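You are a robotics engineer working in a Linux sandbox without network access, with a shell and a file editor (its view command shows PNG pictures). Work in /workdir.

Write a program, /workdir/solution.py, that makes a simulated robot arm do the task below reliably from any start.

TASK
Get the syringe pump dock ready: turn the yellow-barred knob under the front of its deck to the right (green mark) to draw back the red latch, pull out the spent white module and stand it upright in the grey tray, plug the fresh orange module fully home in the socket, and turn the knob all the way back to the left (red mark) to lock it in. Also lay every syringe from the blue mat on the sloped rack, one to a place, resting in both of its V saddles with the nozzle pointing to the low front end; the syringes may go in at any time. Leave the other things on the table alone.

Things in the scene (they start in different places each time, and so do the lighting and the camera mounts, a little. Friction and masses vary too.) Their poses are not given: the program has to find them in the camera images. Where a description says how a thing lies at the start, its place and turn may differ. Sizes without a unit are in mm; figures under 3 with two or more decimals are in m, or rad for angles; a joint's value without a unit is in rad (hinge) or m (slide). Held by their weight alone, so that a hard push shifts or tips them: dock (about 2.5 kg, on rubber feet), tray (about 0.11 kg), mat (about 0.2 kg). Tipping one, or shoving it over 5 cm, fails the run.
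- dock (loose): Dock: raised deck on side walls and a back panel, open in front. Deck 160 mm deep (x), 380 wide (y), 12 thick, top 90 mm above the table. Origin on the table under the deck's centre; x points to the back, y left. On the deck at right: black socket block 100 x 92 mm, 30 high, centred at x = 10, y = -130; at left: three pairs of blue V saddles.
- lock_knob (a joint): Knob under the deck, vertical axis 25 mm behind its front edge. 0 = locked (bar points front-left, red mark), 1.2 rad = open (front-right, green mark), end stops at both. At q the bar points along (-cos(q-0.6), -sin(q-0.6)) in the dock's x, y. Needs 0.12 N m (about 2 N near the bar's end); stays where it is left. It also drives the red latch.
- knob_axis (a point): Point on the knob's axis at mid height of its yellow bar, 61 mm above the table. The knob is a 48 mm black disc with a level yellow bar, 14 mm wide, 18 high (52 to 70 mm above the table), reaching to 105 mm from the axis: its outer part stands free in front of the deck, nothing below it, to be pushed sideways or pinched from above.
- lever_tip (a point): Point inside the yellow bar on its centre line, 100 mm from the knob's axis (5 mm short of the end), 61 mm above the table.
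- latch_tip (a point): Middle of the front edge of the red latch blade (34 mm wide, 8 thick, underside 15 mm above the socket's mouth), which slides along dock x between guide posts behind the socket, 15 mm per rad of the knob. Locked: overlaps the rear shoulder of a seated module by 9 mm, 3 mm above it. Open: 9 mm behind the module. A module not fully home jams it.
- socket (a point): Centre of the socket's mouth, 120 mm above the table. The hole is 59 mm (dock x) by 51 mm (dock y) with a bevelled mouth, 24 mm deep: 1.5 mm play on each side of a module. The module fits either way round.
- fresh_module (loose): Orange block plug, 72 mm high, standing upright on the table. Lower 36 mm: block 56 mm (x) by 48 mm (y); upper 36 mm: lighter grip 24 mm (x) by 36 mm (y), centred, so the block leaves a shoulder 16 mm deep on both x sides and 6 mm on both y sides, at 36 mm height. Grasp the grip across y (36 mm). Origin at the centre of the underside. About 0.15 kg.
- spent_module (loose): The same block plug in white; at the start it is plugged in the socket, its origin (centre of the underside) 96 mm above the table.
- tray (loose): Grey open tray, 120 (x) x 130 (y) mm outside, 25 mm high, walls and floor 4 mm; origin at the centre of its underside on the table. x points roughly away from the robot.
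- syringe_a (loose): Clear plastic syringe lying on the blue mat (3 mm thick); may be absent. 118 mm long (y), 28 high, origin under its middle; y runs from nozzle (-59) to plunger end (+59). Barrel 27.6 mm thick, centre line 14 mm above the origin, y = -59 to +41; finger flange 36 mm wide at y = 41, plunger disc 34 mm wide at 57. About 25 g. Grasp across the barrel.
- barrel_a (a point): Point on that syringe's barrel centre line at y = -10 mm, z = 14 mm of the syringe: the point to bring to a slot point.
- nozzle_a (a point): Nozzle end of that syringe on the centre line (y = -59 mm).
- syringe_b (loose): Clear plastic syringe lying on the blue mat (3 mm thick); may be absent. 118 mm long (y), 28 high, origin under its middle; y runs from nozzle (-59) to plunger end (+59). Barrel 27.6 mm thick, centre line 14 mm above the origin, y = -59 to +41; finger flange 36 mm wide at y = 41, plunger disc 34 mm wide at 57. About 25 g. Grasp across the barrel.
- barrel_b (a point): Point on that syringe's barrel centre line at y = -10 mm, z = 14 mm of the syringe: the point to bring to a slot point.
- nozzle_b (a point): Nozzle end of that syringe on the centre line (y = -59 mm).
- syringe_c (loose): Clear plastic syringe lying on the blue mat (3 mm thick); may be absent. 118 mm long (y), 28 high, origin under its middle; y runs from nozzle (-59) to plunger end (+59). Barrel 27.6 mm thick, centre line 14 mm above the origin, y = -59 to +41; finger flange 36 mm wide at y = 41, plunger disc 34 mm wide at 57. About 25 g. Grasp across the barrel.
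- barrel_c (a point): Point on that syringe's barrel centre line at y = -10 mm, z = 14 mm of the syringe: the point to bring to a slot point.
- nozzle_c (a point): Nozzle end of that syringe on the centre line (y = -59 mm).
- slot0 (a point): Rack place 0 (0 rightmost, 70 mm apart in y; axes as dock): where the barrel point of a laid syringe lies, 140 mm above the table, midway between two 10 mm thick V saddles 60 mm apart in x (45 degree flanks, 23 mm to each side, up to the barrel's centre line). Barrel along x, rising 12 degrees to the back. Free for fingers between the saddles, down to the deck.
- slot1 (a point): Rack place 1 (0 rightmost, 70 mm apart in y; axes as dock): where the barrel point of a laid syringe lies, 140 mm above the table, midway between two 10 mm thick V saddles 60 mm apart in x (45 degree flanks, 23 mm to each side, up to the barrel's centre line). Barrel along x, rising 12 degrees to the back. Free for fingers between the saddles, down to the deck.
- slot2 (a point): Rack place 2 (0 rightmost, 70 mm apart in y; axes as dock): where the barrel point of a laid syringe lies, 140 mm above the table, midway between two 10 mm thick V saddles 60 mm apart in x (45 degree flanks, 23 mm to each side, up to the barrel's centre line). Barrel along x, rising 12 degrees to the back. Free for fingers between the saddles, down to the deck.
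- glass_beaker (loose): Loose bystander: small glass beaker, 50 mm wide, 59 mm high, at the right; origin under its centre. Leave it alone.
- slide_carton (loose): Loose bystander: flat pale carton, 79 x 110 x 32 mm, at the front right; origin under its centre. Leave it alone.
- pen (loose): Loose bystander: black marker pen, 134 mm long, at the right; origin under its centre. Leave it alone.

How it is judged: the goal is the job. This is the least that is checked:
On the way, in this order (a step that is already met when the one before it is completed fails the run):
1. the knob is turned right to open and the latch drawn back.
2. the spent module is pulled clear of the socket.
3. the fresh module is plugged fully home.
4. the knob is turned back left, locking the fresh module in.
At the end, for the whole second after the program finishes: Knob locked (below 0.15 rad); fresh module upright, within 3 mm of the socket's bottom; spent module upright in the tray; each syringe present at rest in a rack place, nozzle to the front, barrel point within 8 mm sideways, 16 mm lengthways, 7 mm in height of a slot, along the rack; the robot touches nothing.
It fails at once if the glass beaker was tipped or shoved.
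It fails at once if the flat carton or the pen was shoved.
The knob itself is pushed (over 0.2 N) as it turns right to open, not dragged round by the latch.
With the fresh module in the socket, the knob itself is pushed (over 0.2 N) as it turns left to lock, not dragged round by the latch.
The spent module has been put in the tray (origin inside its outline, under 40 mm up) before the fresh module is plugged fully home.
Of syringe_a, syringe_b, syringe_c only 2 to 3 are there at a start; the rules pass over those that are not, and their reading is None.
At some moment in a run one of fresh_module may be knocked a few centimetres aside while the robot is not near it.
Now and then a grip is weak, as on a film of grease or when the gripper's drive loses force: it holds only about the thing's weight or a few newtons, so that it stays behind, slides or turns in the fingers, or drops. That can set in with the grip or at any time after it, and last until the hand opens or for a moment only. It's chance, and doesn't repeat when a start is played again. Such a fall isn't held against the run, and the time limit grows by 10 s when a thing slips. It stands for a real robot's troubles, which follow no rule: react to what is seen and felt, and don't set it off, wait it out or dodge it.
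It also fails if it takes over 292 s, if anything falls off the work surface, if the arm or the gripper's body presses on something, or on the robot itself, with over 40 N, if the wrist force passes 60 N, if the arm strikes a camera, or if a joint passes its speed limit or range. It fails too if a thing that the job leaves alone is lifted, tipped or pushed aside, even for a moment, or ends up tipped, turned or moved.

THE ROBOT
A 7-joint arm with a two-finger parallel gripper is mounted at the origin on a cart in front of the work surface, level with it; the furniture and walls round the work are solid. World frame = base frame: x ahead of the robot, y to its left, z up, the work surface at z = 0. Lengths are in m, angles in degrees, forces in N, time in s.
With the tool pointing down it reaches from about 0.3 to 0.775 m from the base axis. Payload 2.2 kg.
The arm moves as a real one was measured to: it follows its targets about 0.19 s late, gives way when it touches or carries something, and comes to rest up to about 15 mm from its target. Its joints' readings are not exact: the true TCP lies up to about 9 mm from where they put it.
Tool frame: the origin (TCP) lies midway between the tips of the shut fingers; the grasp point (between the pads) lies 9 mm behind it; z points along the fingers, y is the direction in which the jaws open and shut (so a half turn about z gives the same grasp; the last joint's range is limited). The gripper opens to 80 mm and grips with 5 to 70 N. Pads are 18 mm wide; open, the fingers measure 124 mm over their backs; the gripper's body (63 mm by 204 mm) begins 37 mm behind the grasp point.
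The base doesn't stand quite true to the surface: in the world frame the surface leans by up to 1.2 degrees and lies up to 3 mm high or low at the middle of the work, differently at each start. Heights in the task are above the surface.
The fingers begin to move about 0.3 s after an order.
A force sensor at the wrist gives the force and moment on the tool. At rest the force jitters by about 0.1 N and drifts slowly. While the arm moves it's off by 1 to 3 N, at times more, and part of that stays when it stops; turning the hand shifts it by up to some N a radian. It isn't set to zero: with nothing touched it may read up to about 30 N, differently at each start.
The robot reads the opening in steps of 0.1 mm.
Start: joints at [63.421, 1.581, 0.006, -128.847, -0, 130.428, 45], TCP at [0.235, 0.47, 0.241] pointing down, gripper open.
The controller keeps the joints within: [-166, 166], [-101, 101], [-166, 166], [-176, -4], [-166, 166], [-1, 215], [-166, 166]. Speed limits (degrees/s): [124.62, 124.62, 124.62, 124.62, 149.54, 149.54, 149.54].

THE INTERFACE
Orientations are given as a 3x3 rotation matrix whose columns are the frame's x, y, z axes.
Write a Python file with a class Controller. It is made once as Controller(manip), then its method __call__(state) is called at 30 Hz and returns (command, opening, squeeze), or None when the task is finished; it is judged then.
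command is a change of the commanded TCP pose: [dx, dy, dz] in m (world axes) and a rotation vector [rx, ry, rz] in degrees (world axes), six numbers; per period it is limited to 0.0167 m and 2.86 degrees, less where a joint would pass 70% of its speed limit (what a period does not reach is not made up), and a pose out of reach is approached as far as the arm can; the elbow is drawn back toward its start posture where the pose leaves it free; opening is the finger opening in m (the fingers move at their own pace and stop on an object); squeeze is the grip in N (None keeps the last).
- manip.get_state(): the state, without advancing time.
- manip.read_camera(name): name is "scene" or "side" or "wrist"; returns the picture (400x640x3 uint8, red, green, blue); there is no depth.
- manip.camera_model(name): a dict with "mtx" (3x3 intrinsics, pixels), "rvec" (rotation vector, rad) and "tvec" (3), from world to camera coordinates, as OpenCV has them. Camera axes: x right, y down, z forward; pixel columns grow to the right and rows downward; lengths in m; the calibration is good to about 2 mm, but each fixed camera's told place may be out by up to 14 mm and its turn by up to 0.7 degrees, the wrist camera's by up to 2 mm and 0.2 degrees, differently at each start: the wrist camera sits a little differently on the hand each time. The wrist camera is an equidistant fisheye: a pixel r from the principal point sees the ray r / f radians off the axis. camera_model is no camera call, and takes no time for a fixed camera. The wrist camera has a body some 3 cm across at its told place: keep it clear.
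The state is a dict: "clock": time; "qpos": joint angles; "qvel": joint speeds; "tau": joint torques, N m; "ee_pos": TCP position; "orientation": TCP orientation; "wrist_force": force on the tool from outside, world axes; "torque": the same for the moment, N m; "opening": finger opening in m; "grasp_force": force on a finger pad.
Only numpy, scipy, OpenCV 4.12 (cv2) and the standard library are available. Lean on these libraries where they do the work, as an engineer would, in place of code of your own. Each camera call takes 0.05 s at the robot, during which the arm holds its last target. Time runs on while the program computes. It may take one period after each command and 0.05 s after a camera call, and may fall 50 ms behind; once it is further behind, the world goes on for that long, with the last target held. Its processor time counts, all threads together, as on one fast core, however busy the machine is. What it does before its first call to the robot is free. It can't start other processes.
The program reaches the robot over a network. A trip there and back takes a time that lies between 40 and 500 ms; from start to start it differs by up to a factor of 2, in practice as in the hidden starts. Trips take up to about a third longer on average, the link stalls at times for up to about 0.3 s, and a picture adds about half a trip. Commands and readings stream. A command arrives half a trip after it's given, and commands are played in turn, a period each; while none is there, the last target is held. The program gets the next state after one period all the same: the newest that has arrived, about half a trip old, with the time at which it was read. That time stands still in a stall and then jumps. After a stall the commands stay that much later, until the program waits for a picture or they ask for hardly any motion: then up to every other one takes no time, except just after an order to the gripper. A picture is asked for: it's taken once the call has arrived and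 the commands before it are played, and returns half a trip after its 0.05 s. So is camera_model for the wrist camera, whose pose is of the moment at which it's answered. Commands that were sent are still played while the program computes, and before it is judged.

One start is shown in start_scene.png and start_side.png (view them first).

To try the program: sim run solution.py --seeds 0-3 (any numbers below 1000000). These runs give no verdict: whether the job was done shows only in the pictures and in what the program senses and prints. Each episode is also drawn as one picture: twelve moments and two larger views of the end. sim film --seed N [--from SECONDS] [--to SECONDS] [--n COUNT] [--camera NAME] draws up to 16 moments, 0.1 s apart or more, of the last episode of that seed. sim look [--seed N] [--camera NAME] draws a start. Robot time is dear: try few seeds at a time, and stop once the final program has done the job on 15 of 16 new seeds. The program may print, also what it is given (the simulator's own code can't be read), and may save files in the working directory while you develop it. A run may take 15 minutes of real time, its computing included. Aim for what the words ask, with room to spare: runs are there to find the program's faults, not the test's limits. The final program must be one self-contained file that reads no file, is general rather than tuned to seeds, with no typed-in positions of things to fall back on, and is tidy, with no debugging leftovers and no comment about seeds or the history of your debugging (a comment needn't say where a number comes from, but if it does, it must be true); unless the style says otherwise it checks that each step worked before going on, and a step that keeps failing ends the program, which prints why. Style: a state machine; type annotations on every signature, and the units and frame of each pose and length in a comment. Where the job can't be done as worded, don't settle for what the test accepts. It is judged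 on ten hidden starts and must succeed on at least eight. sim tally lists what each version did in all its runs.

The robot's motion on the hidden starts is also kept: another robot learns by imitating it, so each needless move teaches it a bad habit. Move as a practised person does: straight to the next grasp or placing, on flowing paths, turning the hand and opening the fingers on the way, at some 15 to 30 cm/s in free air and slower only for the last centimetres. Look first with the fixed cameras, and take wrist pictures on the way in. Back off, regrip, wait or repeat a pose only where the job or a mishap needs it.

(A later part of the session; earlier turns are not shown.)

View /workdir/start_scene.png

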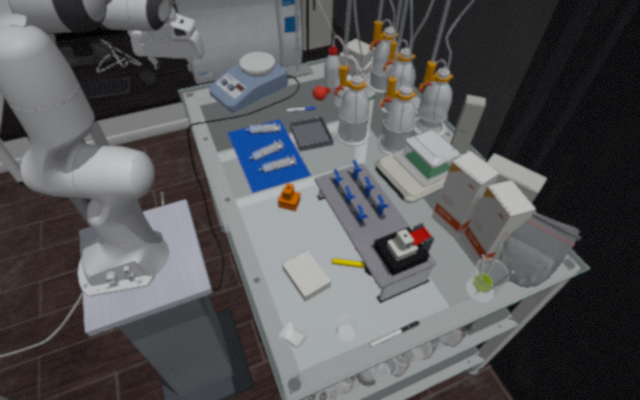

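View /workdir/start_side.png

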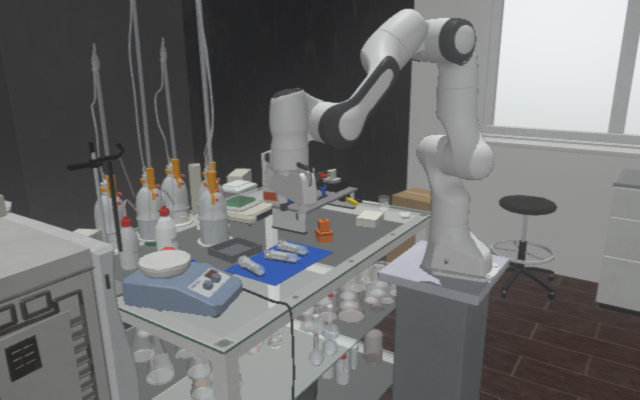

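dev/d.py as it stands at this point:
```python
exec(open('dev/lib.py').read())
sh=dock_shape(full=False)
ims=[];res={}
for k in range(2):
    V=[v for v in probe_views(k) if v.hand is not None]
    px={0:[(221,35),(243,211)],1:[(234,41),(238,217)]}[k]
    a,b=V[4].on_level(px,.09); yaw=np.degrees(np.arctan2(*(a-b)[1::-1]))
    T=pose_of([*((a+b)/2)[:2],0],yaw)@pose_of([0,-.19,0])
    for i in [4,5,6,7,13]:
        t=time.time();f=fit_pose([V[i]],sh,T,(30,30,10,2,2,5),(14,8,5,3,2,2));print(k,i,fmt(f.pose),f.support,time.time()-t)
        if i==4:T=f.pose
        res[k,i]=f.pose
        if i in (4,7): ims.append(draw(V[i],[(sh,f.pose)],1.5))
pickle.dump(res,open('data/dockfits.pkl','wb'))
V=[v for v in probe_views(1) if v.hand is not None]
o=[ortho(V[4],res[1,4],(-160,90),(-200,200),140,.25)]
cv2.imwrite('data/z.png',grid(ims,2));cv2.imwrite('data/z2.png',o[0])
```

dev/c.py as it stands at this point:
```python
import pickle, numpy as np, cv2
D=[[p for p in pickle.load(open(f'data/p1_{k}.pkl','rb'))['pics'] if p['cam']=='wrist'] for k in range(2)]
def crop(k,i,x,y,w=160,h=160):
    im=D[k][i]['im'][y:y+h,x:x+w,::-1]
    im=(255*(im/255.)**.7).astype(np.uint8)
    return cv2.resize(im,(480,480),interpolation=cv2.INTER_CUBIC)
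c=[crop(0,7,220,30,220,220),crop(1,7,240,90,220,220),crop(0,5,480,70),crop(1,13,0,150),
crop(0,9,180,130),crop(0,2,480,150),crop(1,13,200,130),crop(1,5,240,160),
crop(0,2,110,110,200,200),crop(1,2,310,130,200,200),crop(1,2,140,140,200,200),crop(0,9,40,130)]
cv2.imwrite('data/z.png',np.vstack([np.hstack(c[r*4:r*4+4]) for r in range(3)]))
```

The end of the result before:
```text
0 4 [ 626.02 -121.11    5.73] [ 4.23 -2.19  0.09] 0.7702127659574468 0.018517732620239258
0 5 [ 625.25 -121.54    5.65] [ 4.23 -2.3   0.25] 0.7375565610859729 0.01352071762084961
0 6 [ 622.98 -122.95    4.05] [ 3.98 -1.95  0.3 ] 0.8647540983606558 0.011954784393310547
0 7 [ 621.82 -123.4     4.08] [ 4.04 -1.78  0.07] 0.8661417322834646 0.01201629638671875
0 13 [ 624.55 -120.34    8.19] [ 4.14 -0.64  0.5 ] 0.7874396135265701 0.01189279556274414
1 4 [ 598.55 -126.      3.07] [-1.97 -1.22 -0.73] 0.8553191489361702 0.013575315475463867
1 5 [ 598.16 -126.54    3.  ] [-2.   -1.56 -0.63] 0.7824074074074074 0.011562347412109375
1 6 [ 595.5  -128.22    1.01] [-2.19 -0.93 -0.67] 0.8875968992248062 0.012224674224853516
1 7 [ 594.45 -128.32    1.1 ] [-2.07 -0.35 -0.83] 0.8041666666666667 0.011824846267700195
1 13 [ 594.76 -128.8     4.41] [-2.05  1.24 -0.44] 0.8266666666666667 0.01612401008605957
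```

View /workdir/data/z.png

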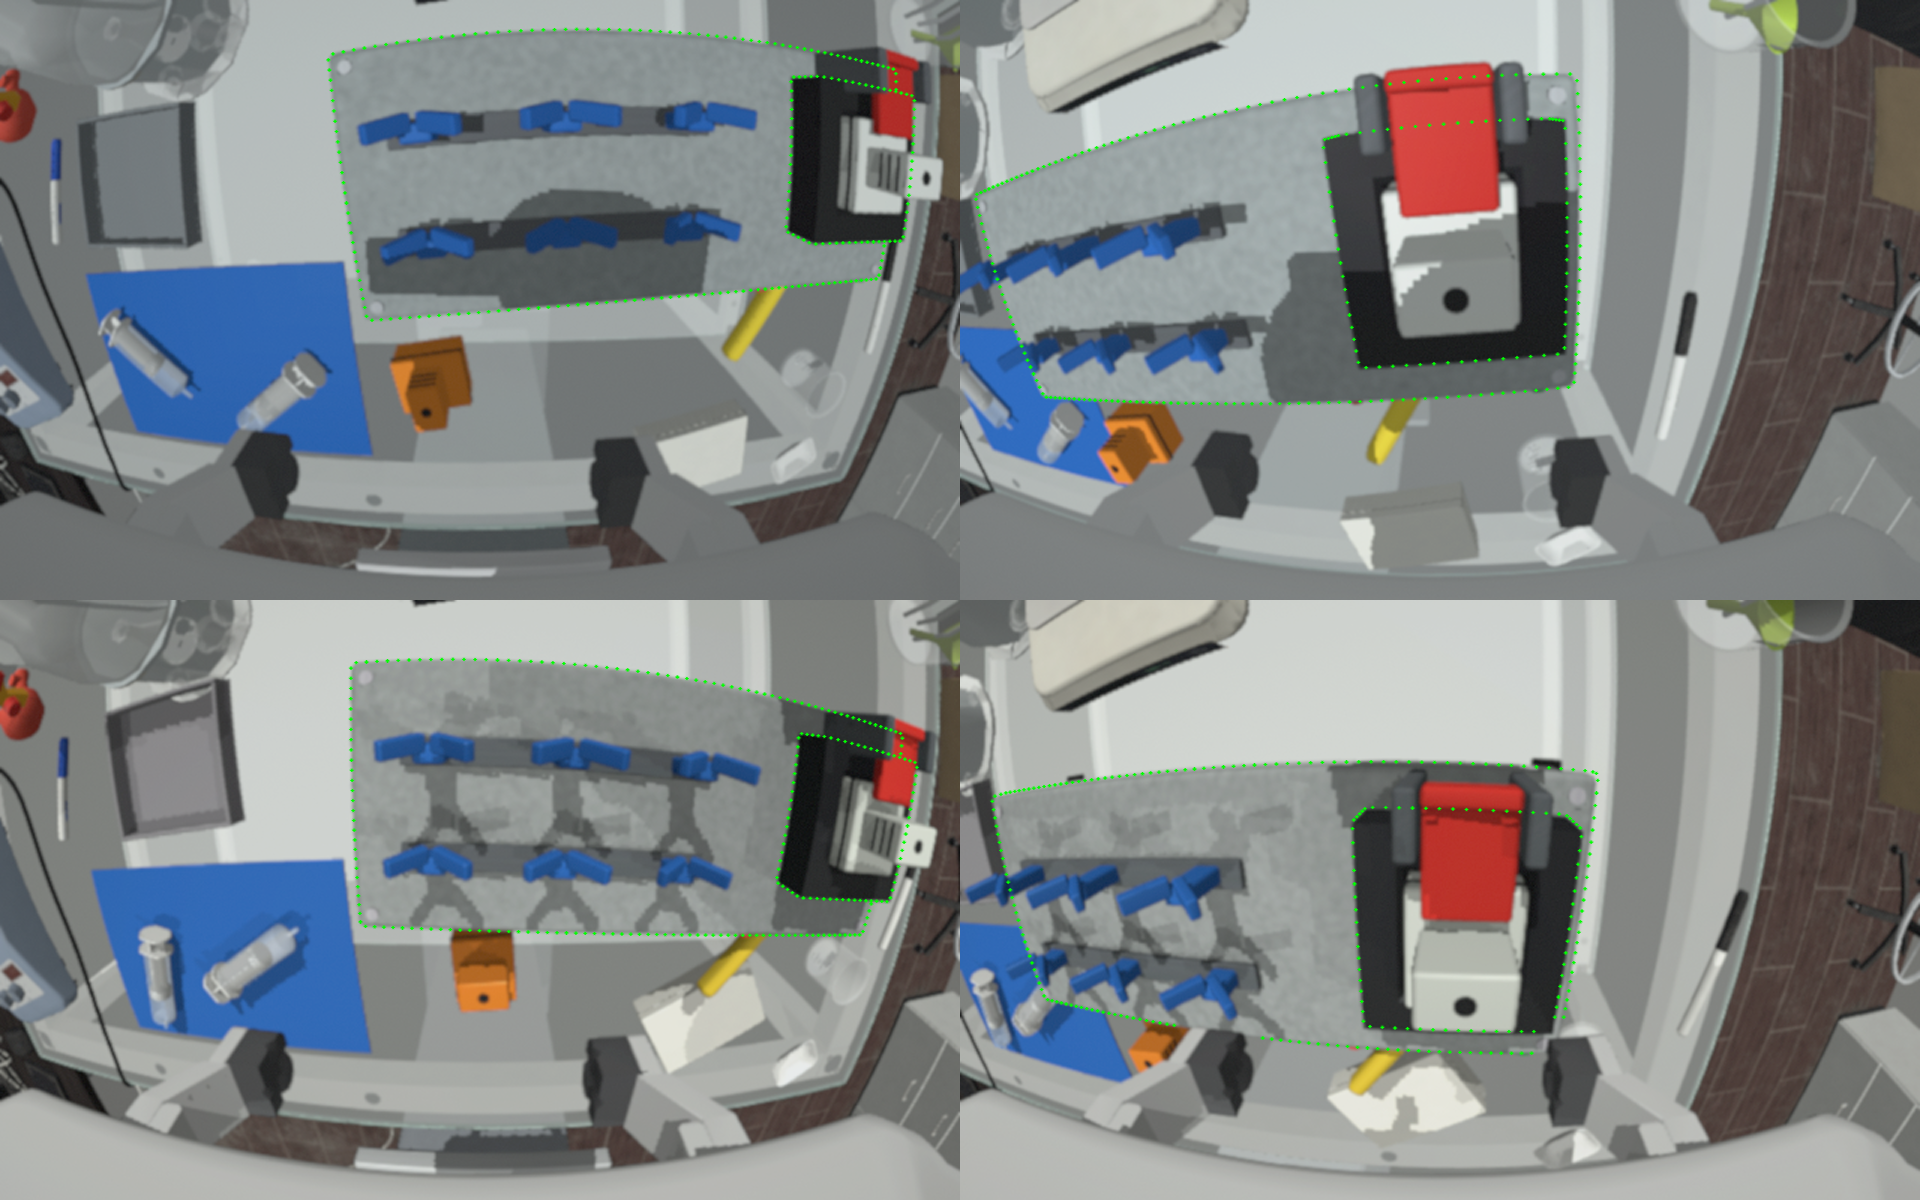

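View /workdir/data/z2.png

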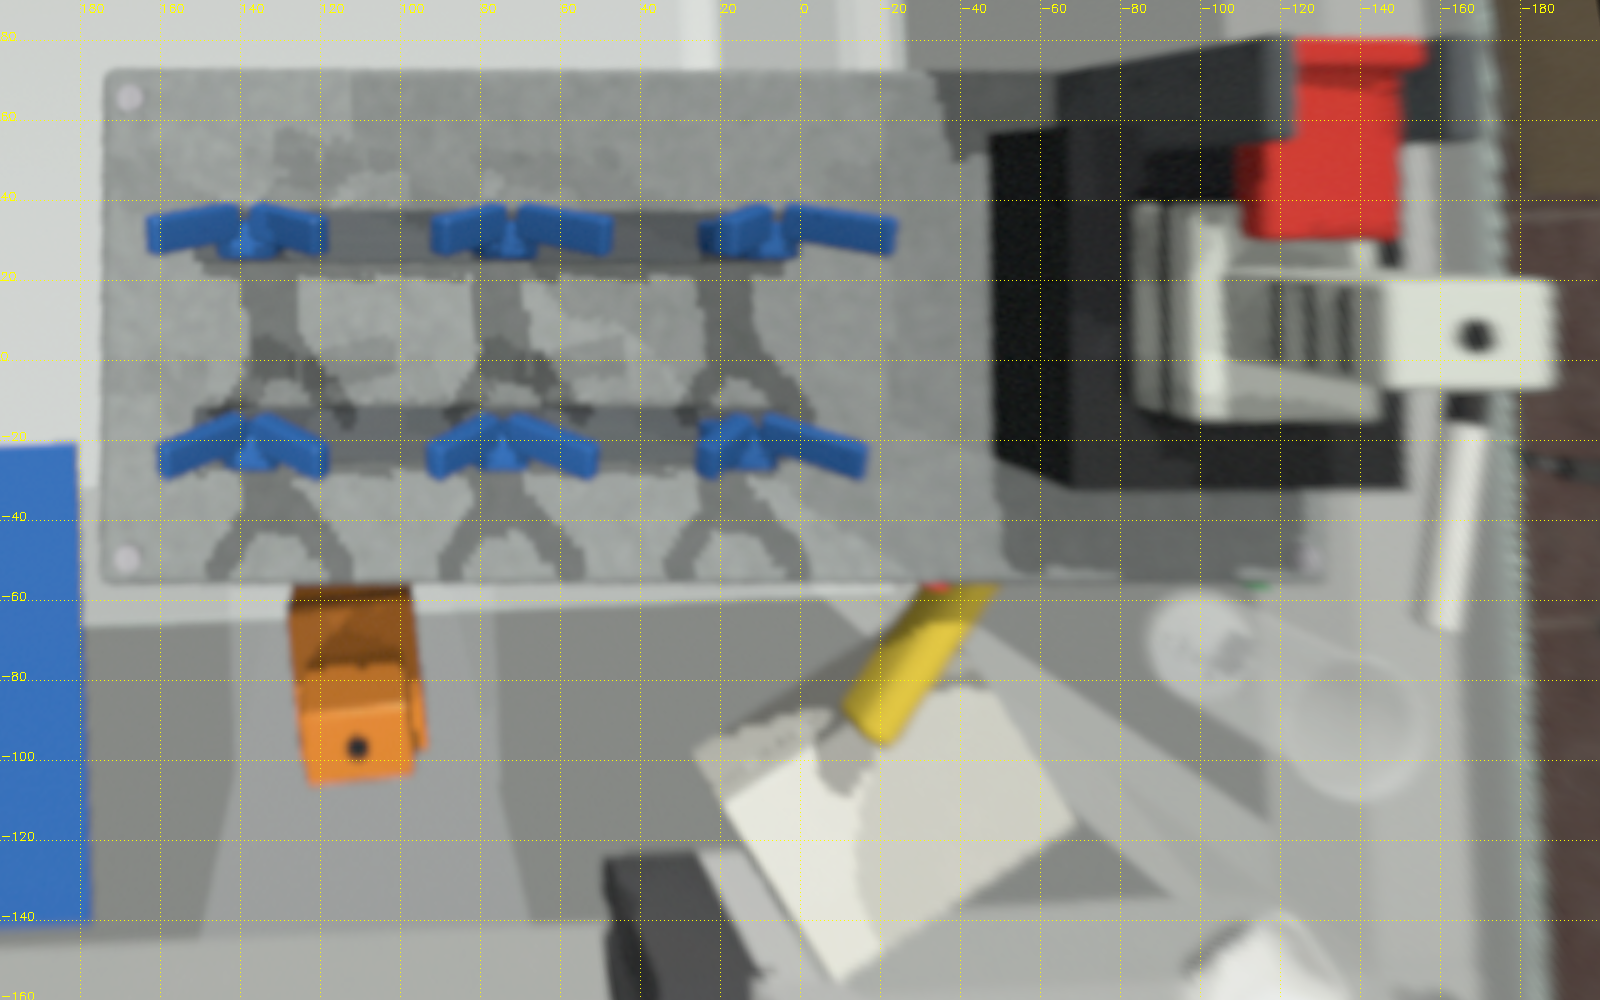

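```bash
cd /workdir; cat > dev/e.py <<'E'
exec(open('dev/lib.py').read())
def cost(v,sh,T,lee,others=()):
    f=fit_pose([v],sh,T,lee,(3,2),others)
    J,o,s=match_edges(v,f.pose,contour(v,sh,f.pose,others),4)
    return np.mean(np.where(s>.05,o**2/(o**2+1.5),1)),f.pose
def descend(build,P,data,lee,steps=(2,1,.5,.25),fixed=()):
    def ev(P):
        sh=build(**P); r=[cost(v,sh,T,lee) for v,T in data]; return np.mean([x[0] for x in r]),[x[1] for x in r]
    c,Ts=ev(P)
    for st in steps:
        for k in P:
            if k in fixed: continue
            for sg in (1,-1):
                moved=False
                while True:
                    Q=dict(P);Q[k]+=sg*st;c2,T2=ev(Q)
                    if c2<c-1e-4: P,c,Ts,moved=Q,c2,T2,True
                    else: break
                if moved:break
        data[:]=[(v,T) for (v,_),T in zip(data,Ts)]; c,Ts=ev(P)
        print(st,round(c,4),P,flush=True)
    return P
def dock(y0,xs,a0,a1,at,aw,vz,pw,pd,px,ptop,ky,lx1,lipx,lipz,lipw,gx0,gx1,gy,gw,gz,deck,bw,bh,bl):
    parts=[box((0,0,84),(160-deck,380-deck,12-deck),Tone.GREY),box((10,-130,105),(100,92,30),Tone.BLACK)]
    for k,s in product(range(3),(-1,1)):
        slot=pose_of(np.array([xs,y0+70*k,140])*MM,pitch=-12)
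        for side in (-1,1):
            f=slot@pose_of(np.array([30*s,0,vz])*MM,roll=-45*side)
            parts.append(box((0,side*at/2,(a0+a1)/2),(aw,at,a1-a0),Tone.BLUE,f))
        c=carry(slot,[.03*s,0,vz*MM])/MM
        parts.append(box((c[0]+px,c[1],(c[2]+ptop+93)/2),(pd,pw,c[2]+ptop-93),Tone.BLUE))
    parts+=[box(((29+lx1)/2,-130,139),(lx1-29,34,8),Tone.RED),box((lx1-lipx/2,-130,(143+lipz)/2),(lipx,lipw,lipz-143),Tone.RED)]
    parts+=[box(((gx0+gx1)/2,-130+s*gy,(90+gz)/2),(gx1-gx0,gw,gz-90),Tone.GREY) for s in (-1,1)]
    parts+=[box((-bl/2,0,61),(bl,bw,bh),Tone.YELLOW,pose_of([-.055,ky*MM,0],np.degrees(-.6)))]
    parts+=[box((10,-130,114),(58,50,36),Tone.UNSEEN),box((10,-130,150),(26,38,38),Tone.UNSEEN)]
    return Shape(parts,.005)
if __name__=='__main__':
    res=pickle.load(open('data/dockfits.pkl','rb'))
    VV=[[v for v in probe_views(k) if v.hand is not None] for k in range(2)]
    data=[(VV[k][i],T) for (k,i),T in res.items()]
    print([carry(inv(res[1,4]),VV[1][4].on_level([[483,222],[512,200]],.064))*1e3])
    P=dict(y0=0,xs=0,a0=2,a1=29,at=5,aw=10,vz=-19.5,pw=14,pd=12,px=0,ptop=-4,ky=-130,lx1=78,lipx=6,lipz=149,lipw=34,gx0=55,gx1=80,gy=23,gw=8,gz=149,deck=1,bw=13,bh=17,bl=104)
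    P=descend(dock,P,data,(30,30,10,3,3,5))
    sh=dock(**P)
    for v,T in data: print(fmt(T))
    cv2.imwrite('data/z.png',grid([draw(data[i][0],[(sh,data[i][1])],1.5) for i in (1,3,5,9)],2))
E
time python3 dev/e.py
```

View /workdir/data/z.png

```text
[array([[ -92.11,  -68.94,   62.04],
       [ -64.83, -102.89,   61.02]])]
2 0.221 {'y0': 0, 'xs': 0, 'a0': 2, 'a1': 27, 'at': 5, 'aw': 10, 'vz': -19.5, 'pw': 16, 'pd': 6, 'px': -6, 'ptop': 4, 'ky': -122, 'lx1': 80, 'lipx': 8, 'lipz': 147, 'lipw': 34, 'gx0': 53, 'gx1': 78, 'gy': 23, 'gw': 8, 'gz': 151, 'deck': 1, 'bw': 9, 'bh': 17, 'bl': 106}
1 0.1894 {'y0': 0, 'xs': 0, 'a0': 2, 'a1': 27, 'at': 5, 'aw': 9, 'vz': -19.5, 'pw': 16, 'pd': 7, 'px': -6, 'ptop': 2, 'ky': -122, 'lx1': 79, 'lipx': 8, 'lipz': 147, 'lipw': 34, 'gx0': 53, 'gx1': 78, 'gy': 22, 'gw': 8, 'gz': 152, 'deck': 1, 'bw': 10, 'bh': 17, 'bl': 105}
0.5 0.1822 {'y0': 0.5, 'xs': -0.5, 'a0': 2, 'a1': 27, 'at': 5, 'aw': 9, 'vz': -19.5, 'pw': 15.5, 'pd': 7, 'px': -6, 'ptop': 2, 'ky': -122, 'lx1': 79, 'lipx': 8, 'lipz': 147.5, 'lipw': 34, 'gx0': 53, 'gx1': 78, 'gy': 22, 'gw': 7.5, 'gz': 152, 'deck': 1.5, 'bw': 10.5, 'bh': 17, 'bl': 105}
0.25 0.1763 {'y0': 0.25, 'xs': -0.25, 'a0': 1.75, 'a1': 26.75, 'at': 5, 'aw': 9.25, 'vz': -19.5, 'pw': 15.5, 'pd': 7.25, 'px': -6.25, 'ptop': 2, 'ky': -122, 'lx1': 79, 'lipx': 8, 'lipz': 147.5, 'lipw': 34, 'gx0': 53, 'gx1': 78, 'gy': 22, 'gw': 7.5, 'gz': 152, 'deck': 1.5, 'bw': 10.5, 'bh': 17, 'bl': 105}
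[ 624.42 -120.39    7.29] [ 4.08 -0.97  0.42]
[ 623.79 -120.72    7.  ] [ 4.14 -1.03  0.32]
[ 621.86 -123.46    5.65] [ 4.05 -0.84  0.15]
[ 620.81 -123.77    5.25] [ 4.08 -0.77  0.04]
[ 623.78 -119.96    8.49] [ 4.16 -0.66 -0.06]
[ 597.48 -124.99    4.48] [-2.12 -0.24 -0.39]
[ 597.08 -125.61    4.2 ] [-2.05 -0.4  -0.59]
[ 595.3  -128.15    2.48] [-2.2  -0.32 -0.66]
[ 594.64 -128.29    2.2 ] [-2.1  -0.4  -0.76]
[ 596.   -128.07    4.96] [-2.05  0.13 -0.79]

real	0m57.978s
user	0m58.351s
sys	0m0.135s
```

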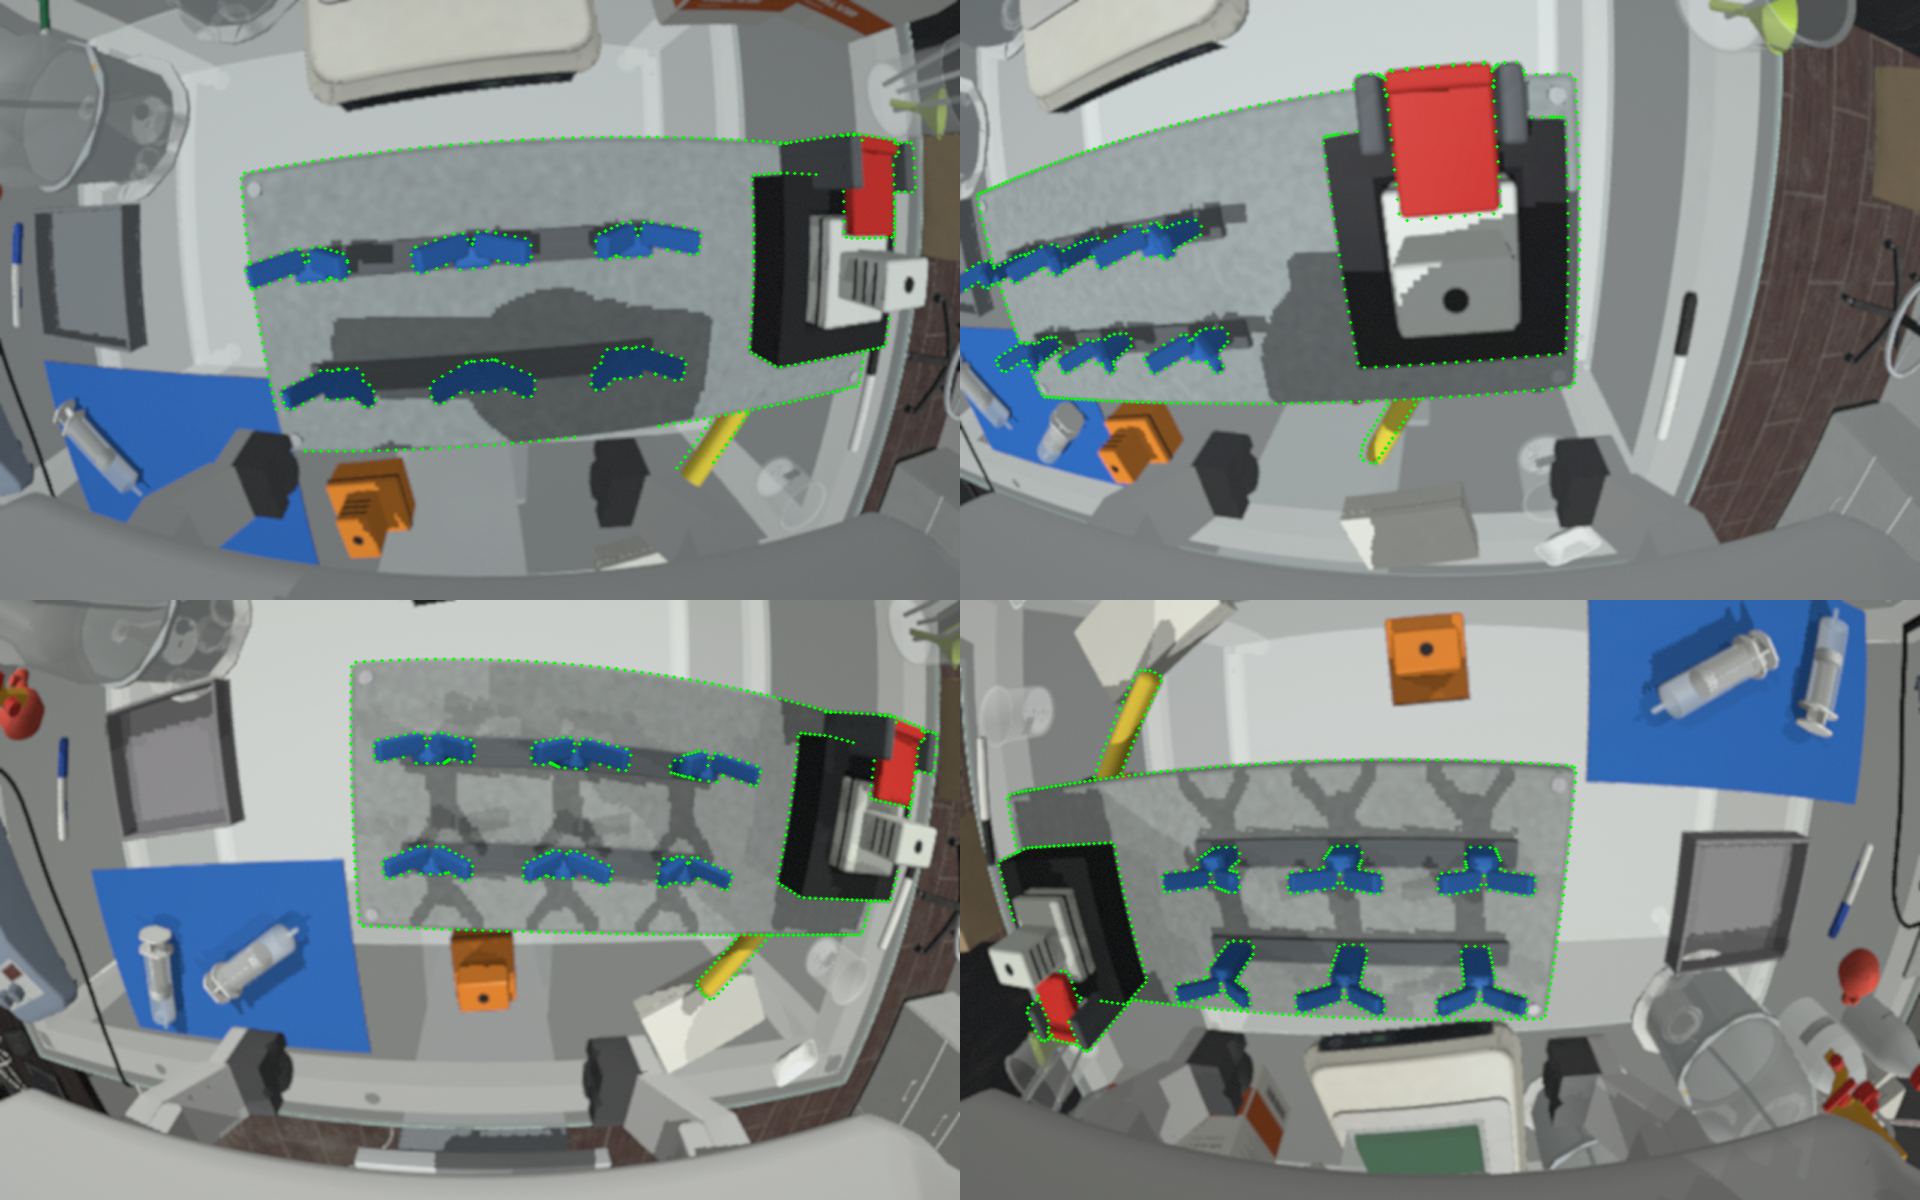

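```bash
cd /workdir; cat > dev/f.py <<'E'
src=open('dev/e.py').read().split("if __name__")[0]; exec(src)
res=pickle.load(open('data/dockfits.pkl','rb'))
VV=[[v for v in probe_views(k) if v.hand is not None] for k in range(2)]
P={'y0': 0, 'xs': 0, 'a0': 1.75, 'a1': 26.75, 'at': 5, 'aw': 9.25, 'vz': -19.5, 'pw': 15.5, 'pd': 9.5, 'px': -4, 'ptop': -2, 'ky': -122, 'lx1': 79, 'lipx': 8, 'lipz': 147.5, 'lipw': 34, 'gx0': 53, 'gx1': 78, 'gy': 22, 'gw': 7.5, 'gz': 152, 'deck': 1.5, 'bw': 10.5, 'bh': 17, 'bl': 105}
data=[(VV[k][i],T) for (k,i),T in res.items()]
P=descend(dock,P,data,(30,30,10,3,3,5),(1,.5),fixed=[k for k in P if k not in('pw','pd','px','ptop','a0','a1','vz','at')])
sh=dock(**P)
bar=Shape([rod((-52.5,0,0),14,105,Tone.YELLOW,True)],.003)
bar=Shape([box((-52.5,0,0),(105,12,16),Tone.YELLOW)],.003)
for k in range(2):
    for i in (4,6,7,8,9,13):
        T=fit_pose([VV[k][i]],sh,res[k,i if (k,i) in res else 7],(30,30,10,1,1,5)).pose
        occ=Shape([p for p in sh.parts if p.tone!=Tone.YELLOW],.1)
        f=fit_pose([VV[k][i]],bar,T@pose_of([-.055,-.122,.061],-34),(10,10,.1,.1,.1,10),others=[(occ,T)])
        print(k,i,fmt(inv(T)@f.pose),f.support)
# syringe
def syr(b0,bd,fy,fd,fs,dy,dd,ds,nz,nd,n0,rib):
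    return Shape([rod(((b0+fy)/2,0,0),bd,fy-b0,Tone.PALE,True),rod((fy,0,0),fd,2,Tone.PALE,True,fs),rod((dy,0,0),dd,2,Tone.PALE,True,ds),rod(((n0+b0)/2,0,nz),nd,b0-n0,Tone.PALE,True),
      box(((fy+dy)/2,0,0),(dy-fy,rib,2),Tone.PALE),box(((fy+dy)/2,0,0),(dy-fy,2,rib),Tone.PALE)],.003)
S=dict(b0=-47,bd=27.6,fy=41,fd=27,fs=9,dy=57.5,dd=26,ds=8,nz=0,nd=4,n0=-59,rib=22)
data=[]
for k,pts in {0:[((285,268),(140,150)),((372,300),(495,215))],1:[((222,312),(235,170)),((495,165),(335,250))]}.items():
    for pp in pts:
        a,b=VV[k][2].on_level(pp,.02);T=pose_of((a+b)/2,np.degrees(np.arctan2(*(b-a)[1::-1])))
        T=fit_pose([VV[k][2]],syr(**S),T,(20,20,10,1,1,10),(16,10,5,3,2)).pose
        for i in (1,2,3):
            f=fit_pose([VV[k][i]],syr(**S),T,(20,20,10,1,1,10));data.append((VV[k][i],f.pose))
S=descend(syr,S,data,(10,10,10,1,1,5),(1,.5,.25),fixed=['fy'])
for v,T in data: print(fmt(T),fit_pose([v],syr(**S),T,(20,20,10,1,1,10)).support)
ims=[draw(v,[(syr(**S),T)],2,(480,400)) for v,T in data[1::3]]
def mod(s,dot,dz):
    return Shape([box((0, 0, 18), (56-s, 48-s, 36-s), Tone.ORANGE), box((0, 0, 53), (24-s, 36-s, 38-s), Tone.ORANGE), rod((0,0,72+dz),dot,.4,Tone.BLACK)],.003)
M=dict(s=.5,dot=7,dz=0);data=[]
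for k,px,yaw in [(0,(240,224),-75),(1,(315,207),0)]:
    v=VV[k][9];c=v.on_level(px,.076)
    fs=[fit_pose([v],mod(**M),pose_of([c[0],c[1],.004],y),(20,20,10,1,1,10),(16,10,5,3,2)) for y in range(0,180,20)]
    T=max(fs,key=lambda f:f.support).pose
    for i in (9,3,8,12,13):
        data.append((VV[k][i],fit_pose([VV[k][i]],mod(**M),T,(20,20,10,1,1,10)).pose))
M=descend(mod,M,data,(10,10,10,1,1,5),(.5,.25))
for v,T in data: print(fmt(T),fit_pose([v],mod(**M),T,(20,20,10,1,1,10)).support)
ims+=[draw(v,[(mod(**M),T)],3,(480,400)) for v,T in [data[i] for i in (0,1,5,9)]]
cv2.imwrite('data/z.png',grid(ims,4))
# bottles: back-project base rings
for k in range(2):
    v=VV[k][14];print('bottle',v.on_level([[262,262],[220,300],[305,300]],0.)*1e3)
cv2.imwrite('data/z2.png',np.hstack([ortho(VV[1][i],np.eye(4),(500,900),(50,550),z,.8) for i,z in [(14,4),(4,4),(14,130)]]))
E
time python3 dev/f.py
```

View /workdir/data/z.png

View /workdir/data/z2.png

```text
1 0.2153 {'y0': 0, 'xs': 0, 'a0': 1.75, 'a1': 26.75, 'at': 5, 'aw': 9.25, 'vz': -19.5, 'pw': 15.5, 'pd': 12.5, 'px': -5, 'ptop': -2, 'ky': -122, 'lx1': 79, 'lipx': 8, 'lipz': 147.5, 'lipw': 34, 'gx0': 53, 'gx1': 78, 'gy': 22, 'gw': 7.5, 'gz': 152, 'deck': 1.5, 'bw': 10.5, 'bh': 17, 'bl': 105}
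0.5 0.1934 {'y0': 0, 'xs': 0, 'a0': 1.75, 'a1': 26.75, 'at': 5, 'aw': 9.25, 'vz': -19.5, 'pw': 14.0, 'pd': 11.0, 'px': -6.0, 'ptop': -1.5, 'ky': -122, 'lx1': 79, 'lipx': 8, 'lipz': 147.5, 'lipw': 34, 'gx0': 53, 'gx1': 78, 'gy': 22, 'gw': 7.5, 'gz': 152, 'deck': 1.5, 'bw': 10.5, 'bh': 17, 'bl': 105}
0 4 [ -52.89 -118.8    60.99] [-29.34  -0.01  -0.01] 0.84
0 6 [ -53.23 -120.62   60.99] [-30.6   -0.01  -0.02] 0.9787234042553191
0 7 [ -53.02 -121.16   60.99] [-31.1   -0.01  -0.02] 1.0
0 8 [ -51.86 -120.41   61.01] [-31.31   0.     0.03] 1.0
0 9 [ -53.6  -118.52   60.97] [-30.9   -0.03  -0.01] 0.711864406779661
0 13 [ -53.43 -121.21   60.99] [-31.84  -0.01  -0.02] 0.9180327868852459
1 4 [ -52.27 -118.81   60.99] [-32.42  -0.01  -0.01] 0.8936170212765957
1 6 [ -53.41 -119.92   60.99] [-32.92  -0.01  -0.02] 0.8863636363636364
1 7 [ -53.48 -120.03   60.99] [-33.24  -0.01  -0.01] 0.9487179487179487
1 8 [ -53.21 -121.26   60.99] [-34.21  -0.02  -0.03] 1.0
1 9 [ -52.25 -118.74   60.98] [-31.61  -0.02  -0.01] 0.5535714285714286
1 13 [ -52.44 -120.89   60.99] [-33.87  -0.01  -0.02] 0.7457627118644068
1 0.0715 {'b0': -44, 'bd': 26.6, 'fy': 41, 'fd': 28, 'fs': 9, 'dy': 57.5, 'dd': 26, 'ds': 8, 'nz': 0, 'nd': 4, 'n0': -59, 'rib': 23}
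0.5 0.0698 {'b0': -44, 'bd': 26.6, 'fy': 41, 'fd': 28, 'fs': 9, 'dy': 57.0, 'dd': 26, 'ds': 7.5, 'nz': 0, 'nd': 4, 'n0': -59, 'rib': 23}
0.25 0.0641 {'b0': -44, 'bd': 26.35, 'fy': 41, 'fd': 28, 'fs': 9, 'dy': 57.0, 'dd': 26.25, 'ds': 7.25, 'nz': 0, 'nd': 4, 'n0': -59, 'rib': 22.75}
[457.81 328.21  30.89] [47.46 -0.22  1.27] 1.0
[456.15 327.26  29.58] [47.55 -1.32  1.32] 0.9645390070921985
[459.44 325.62  31.09] [47.55 -1.02  0.4 ] 0.9930555555555556
[420.28 191.04  29.59] [-52.22   1.47  -0.26] 0.9714285714285714
[418.24 189.19  26.21] [-51.83   0.27  -0.9 ] 0.9206349206349206
[420.68 187.65  26.25] [-52.33   1.32  -0.32] 1.0
[424.81 330.02  22.26] [-14.52  -1.15   0.65] 1.0
[424.39 329.    21.97] [-14.6   -1.27   1.16] 0.9922480620155039
[427.71 327.34  23.03] [-14.53  -1.41   1.02] 1.0
[457.47 203.51  21.  ] [123.     1.4    0.55] 1.0
[456.68 203.25  21.1 ] [122.75   0.29   1.58] 0.9929078014184397
[460.56 202.1   24.62] [122.99   1.54   1.06] 0.9862068965517241
0.5 0.0294 {'s': 1.5, 'dot': 7, 'dz': 0}
0.25 0.031 {'s': 1.5, 'dot': 7.25, 'dz': 0.25}
[450.93  33.59   6.63] [99.41 -0.22 -1.32] 1.0
[452.69  35.57   3.15] [99.48 -1.35 -1.52] 1.0
[448.62  30.34   5.03] [99.36 -0.04 -0.99] 1.0
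[453.28  33.61   4.04] [99.24 -0.75 -1.13] 1.0
[452.73  32.29   6.9 ] [99.36  0.09 -0.85] 1.0
[460.57  -8.59   5.95] [-175.72   -0.21    0.53] 0.990990990990991
[462.13  -7.8   -1.08] [-175.99    0.8    -0.88] 1.0
[457.88 -11.42   1.69] [-175.96    0.13    1.28] 1.0
[460.6  -10.43   1.31] [-175.96    0.07    0.04] 1.0
[461.22 -13.13   4.86] [-176.03   -0.07    0.92] 1.0
bottle [[722.27 238.17   0.  ]
 [792.38 168.91   0.  ]
 [785.91 292.66   0.  ]]
bottle [[722.   238.28   0.  ]
 [791.9  168.96   0.  ]
 [785.7  292.63   0.  ]]

real	0m21.992s
user	0m22.320s
sys	0m0.185s
```

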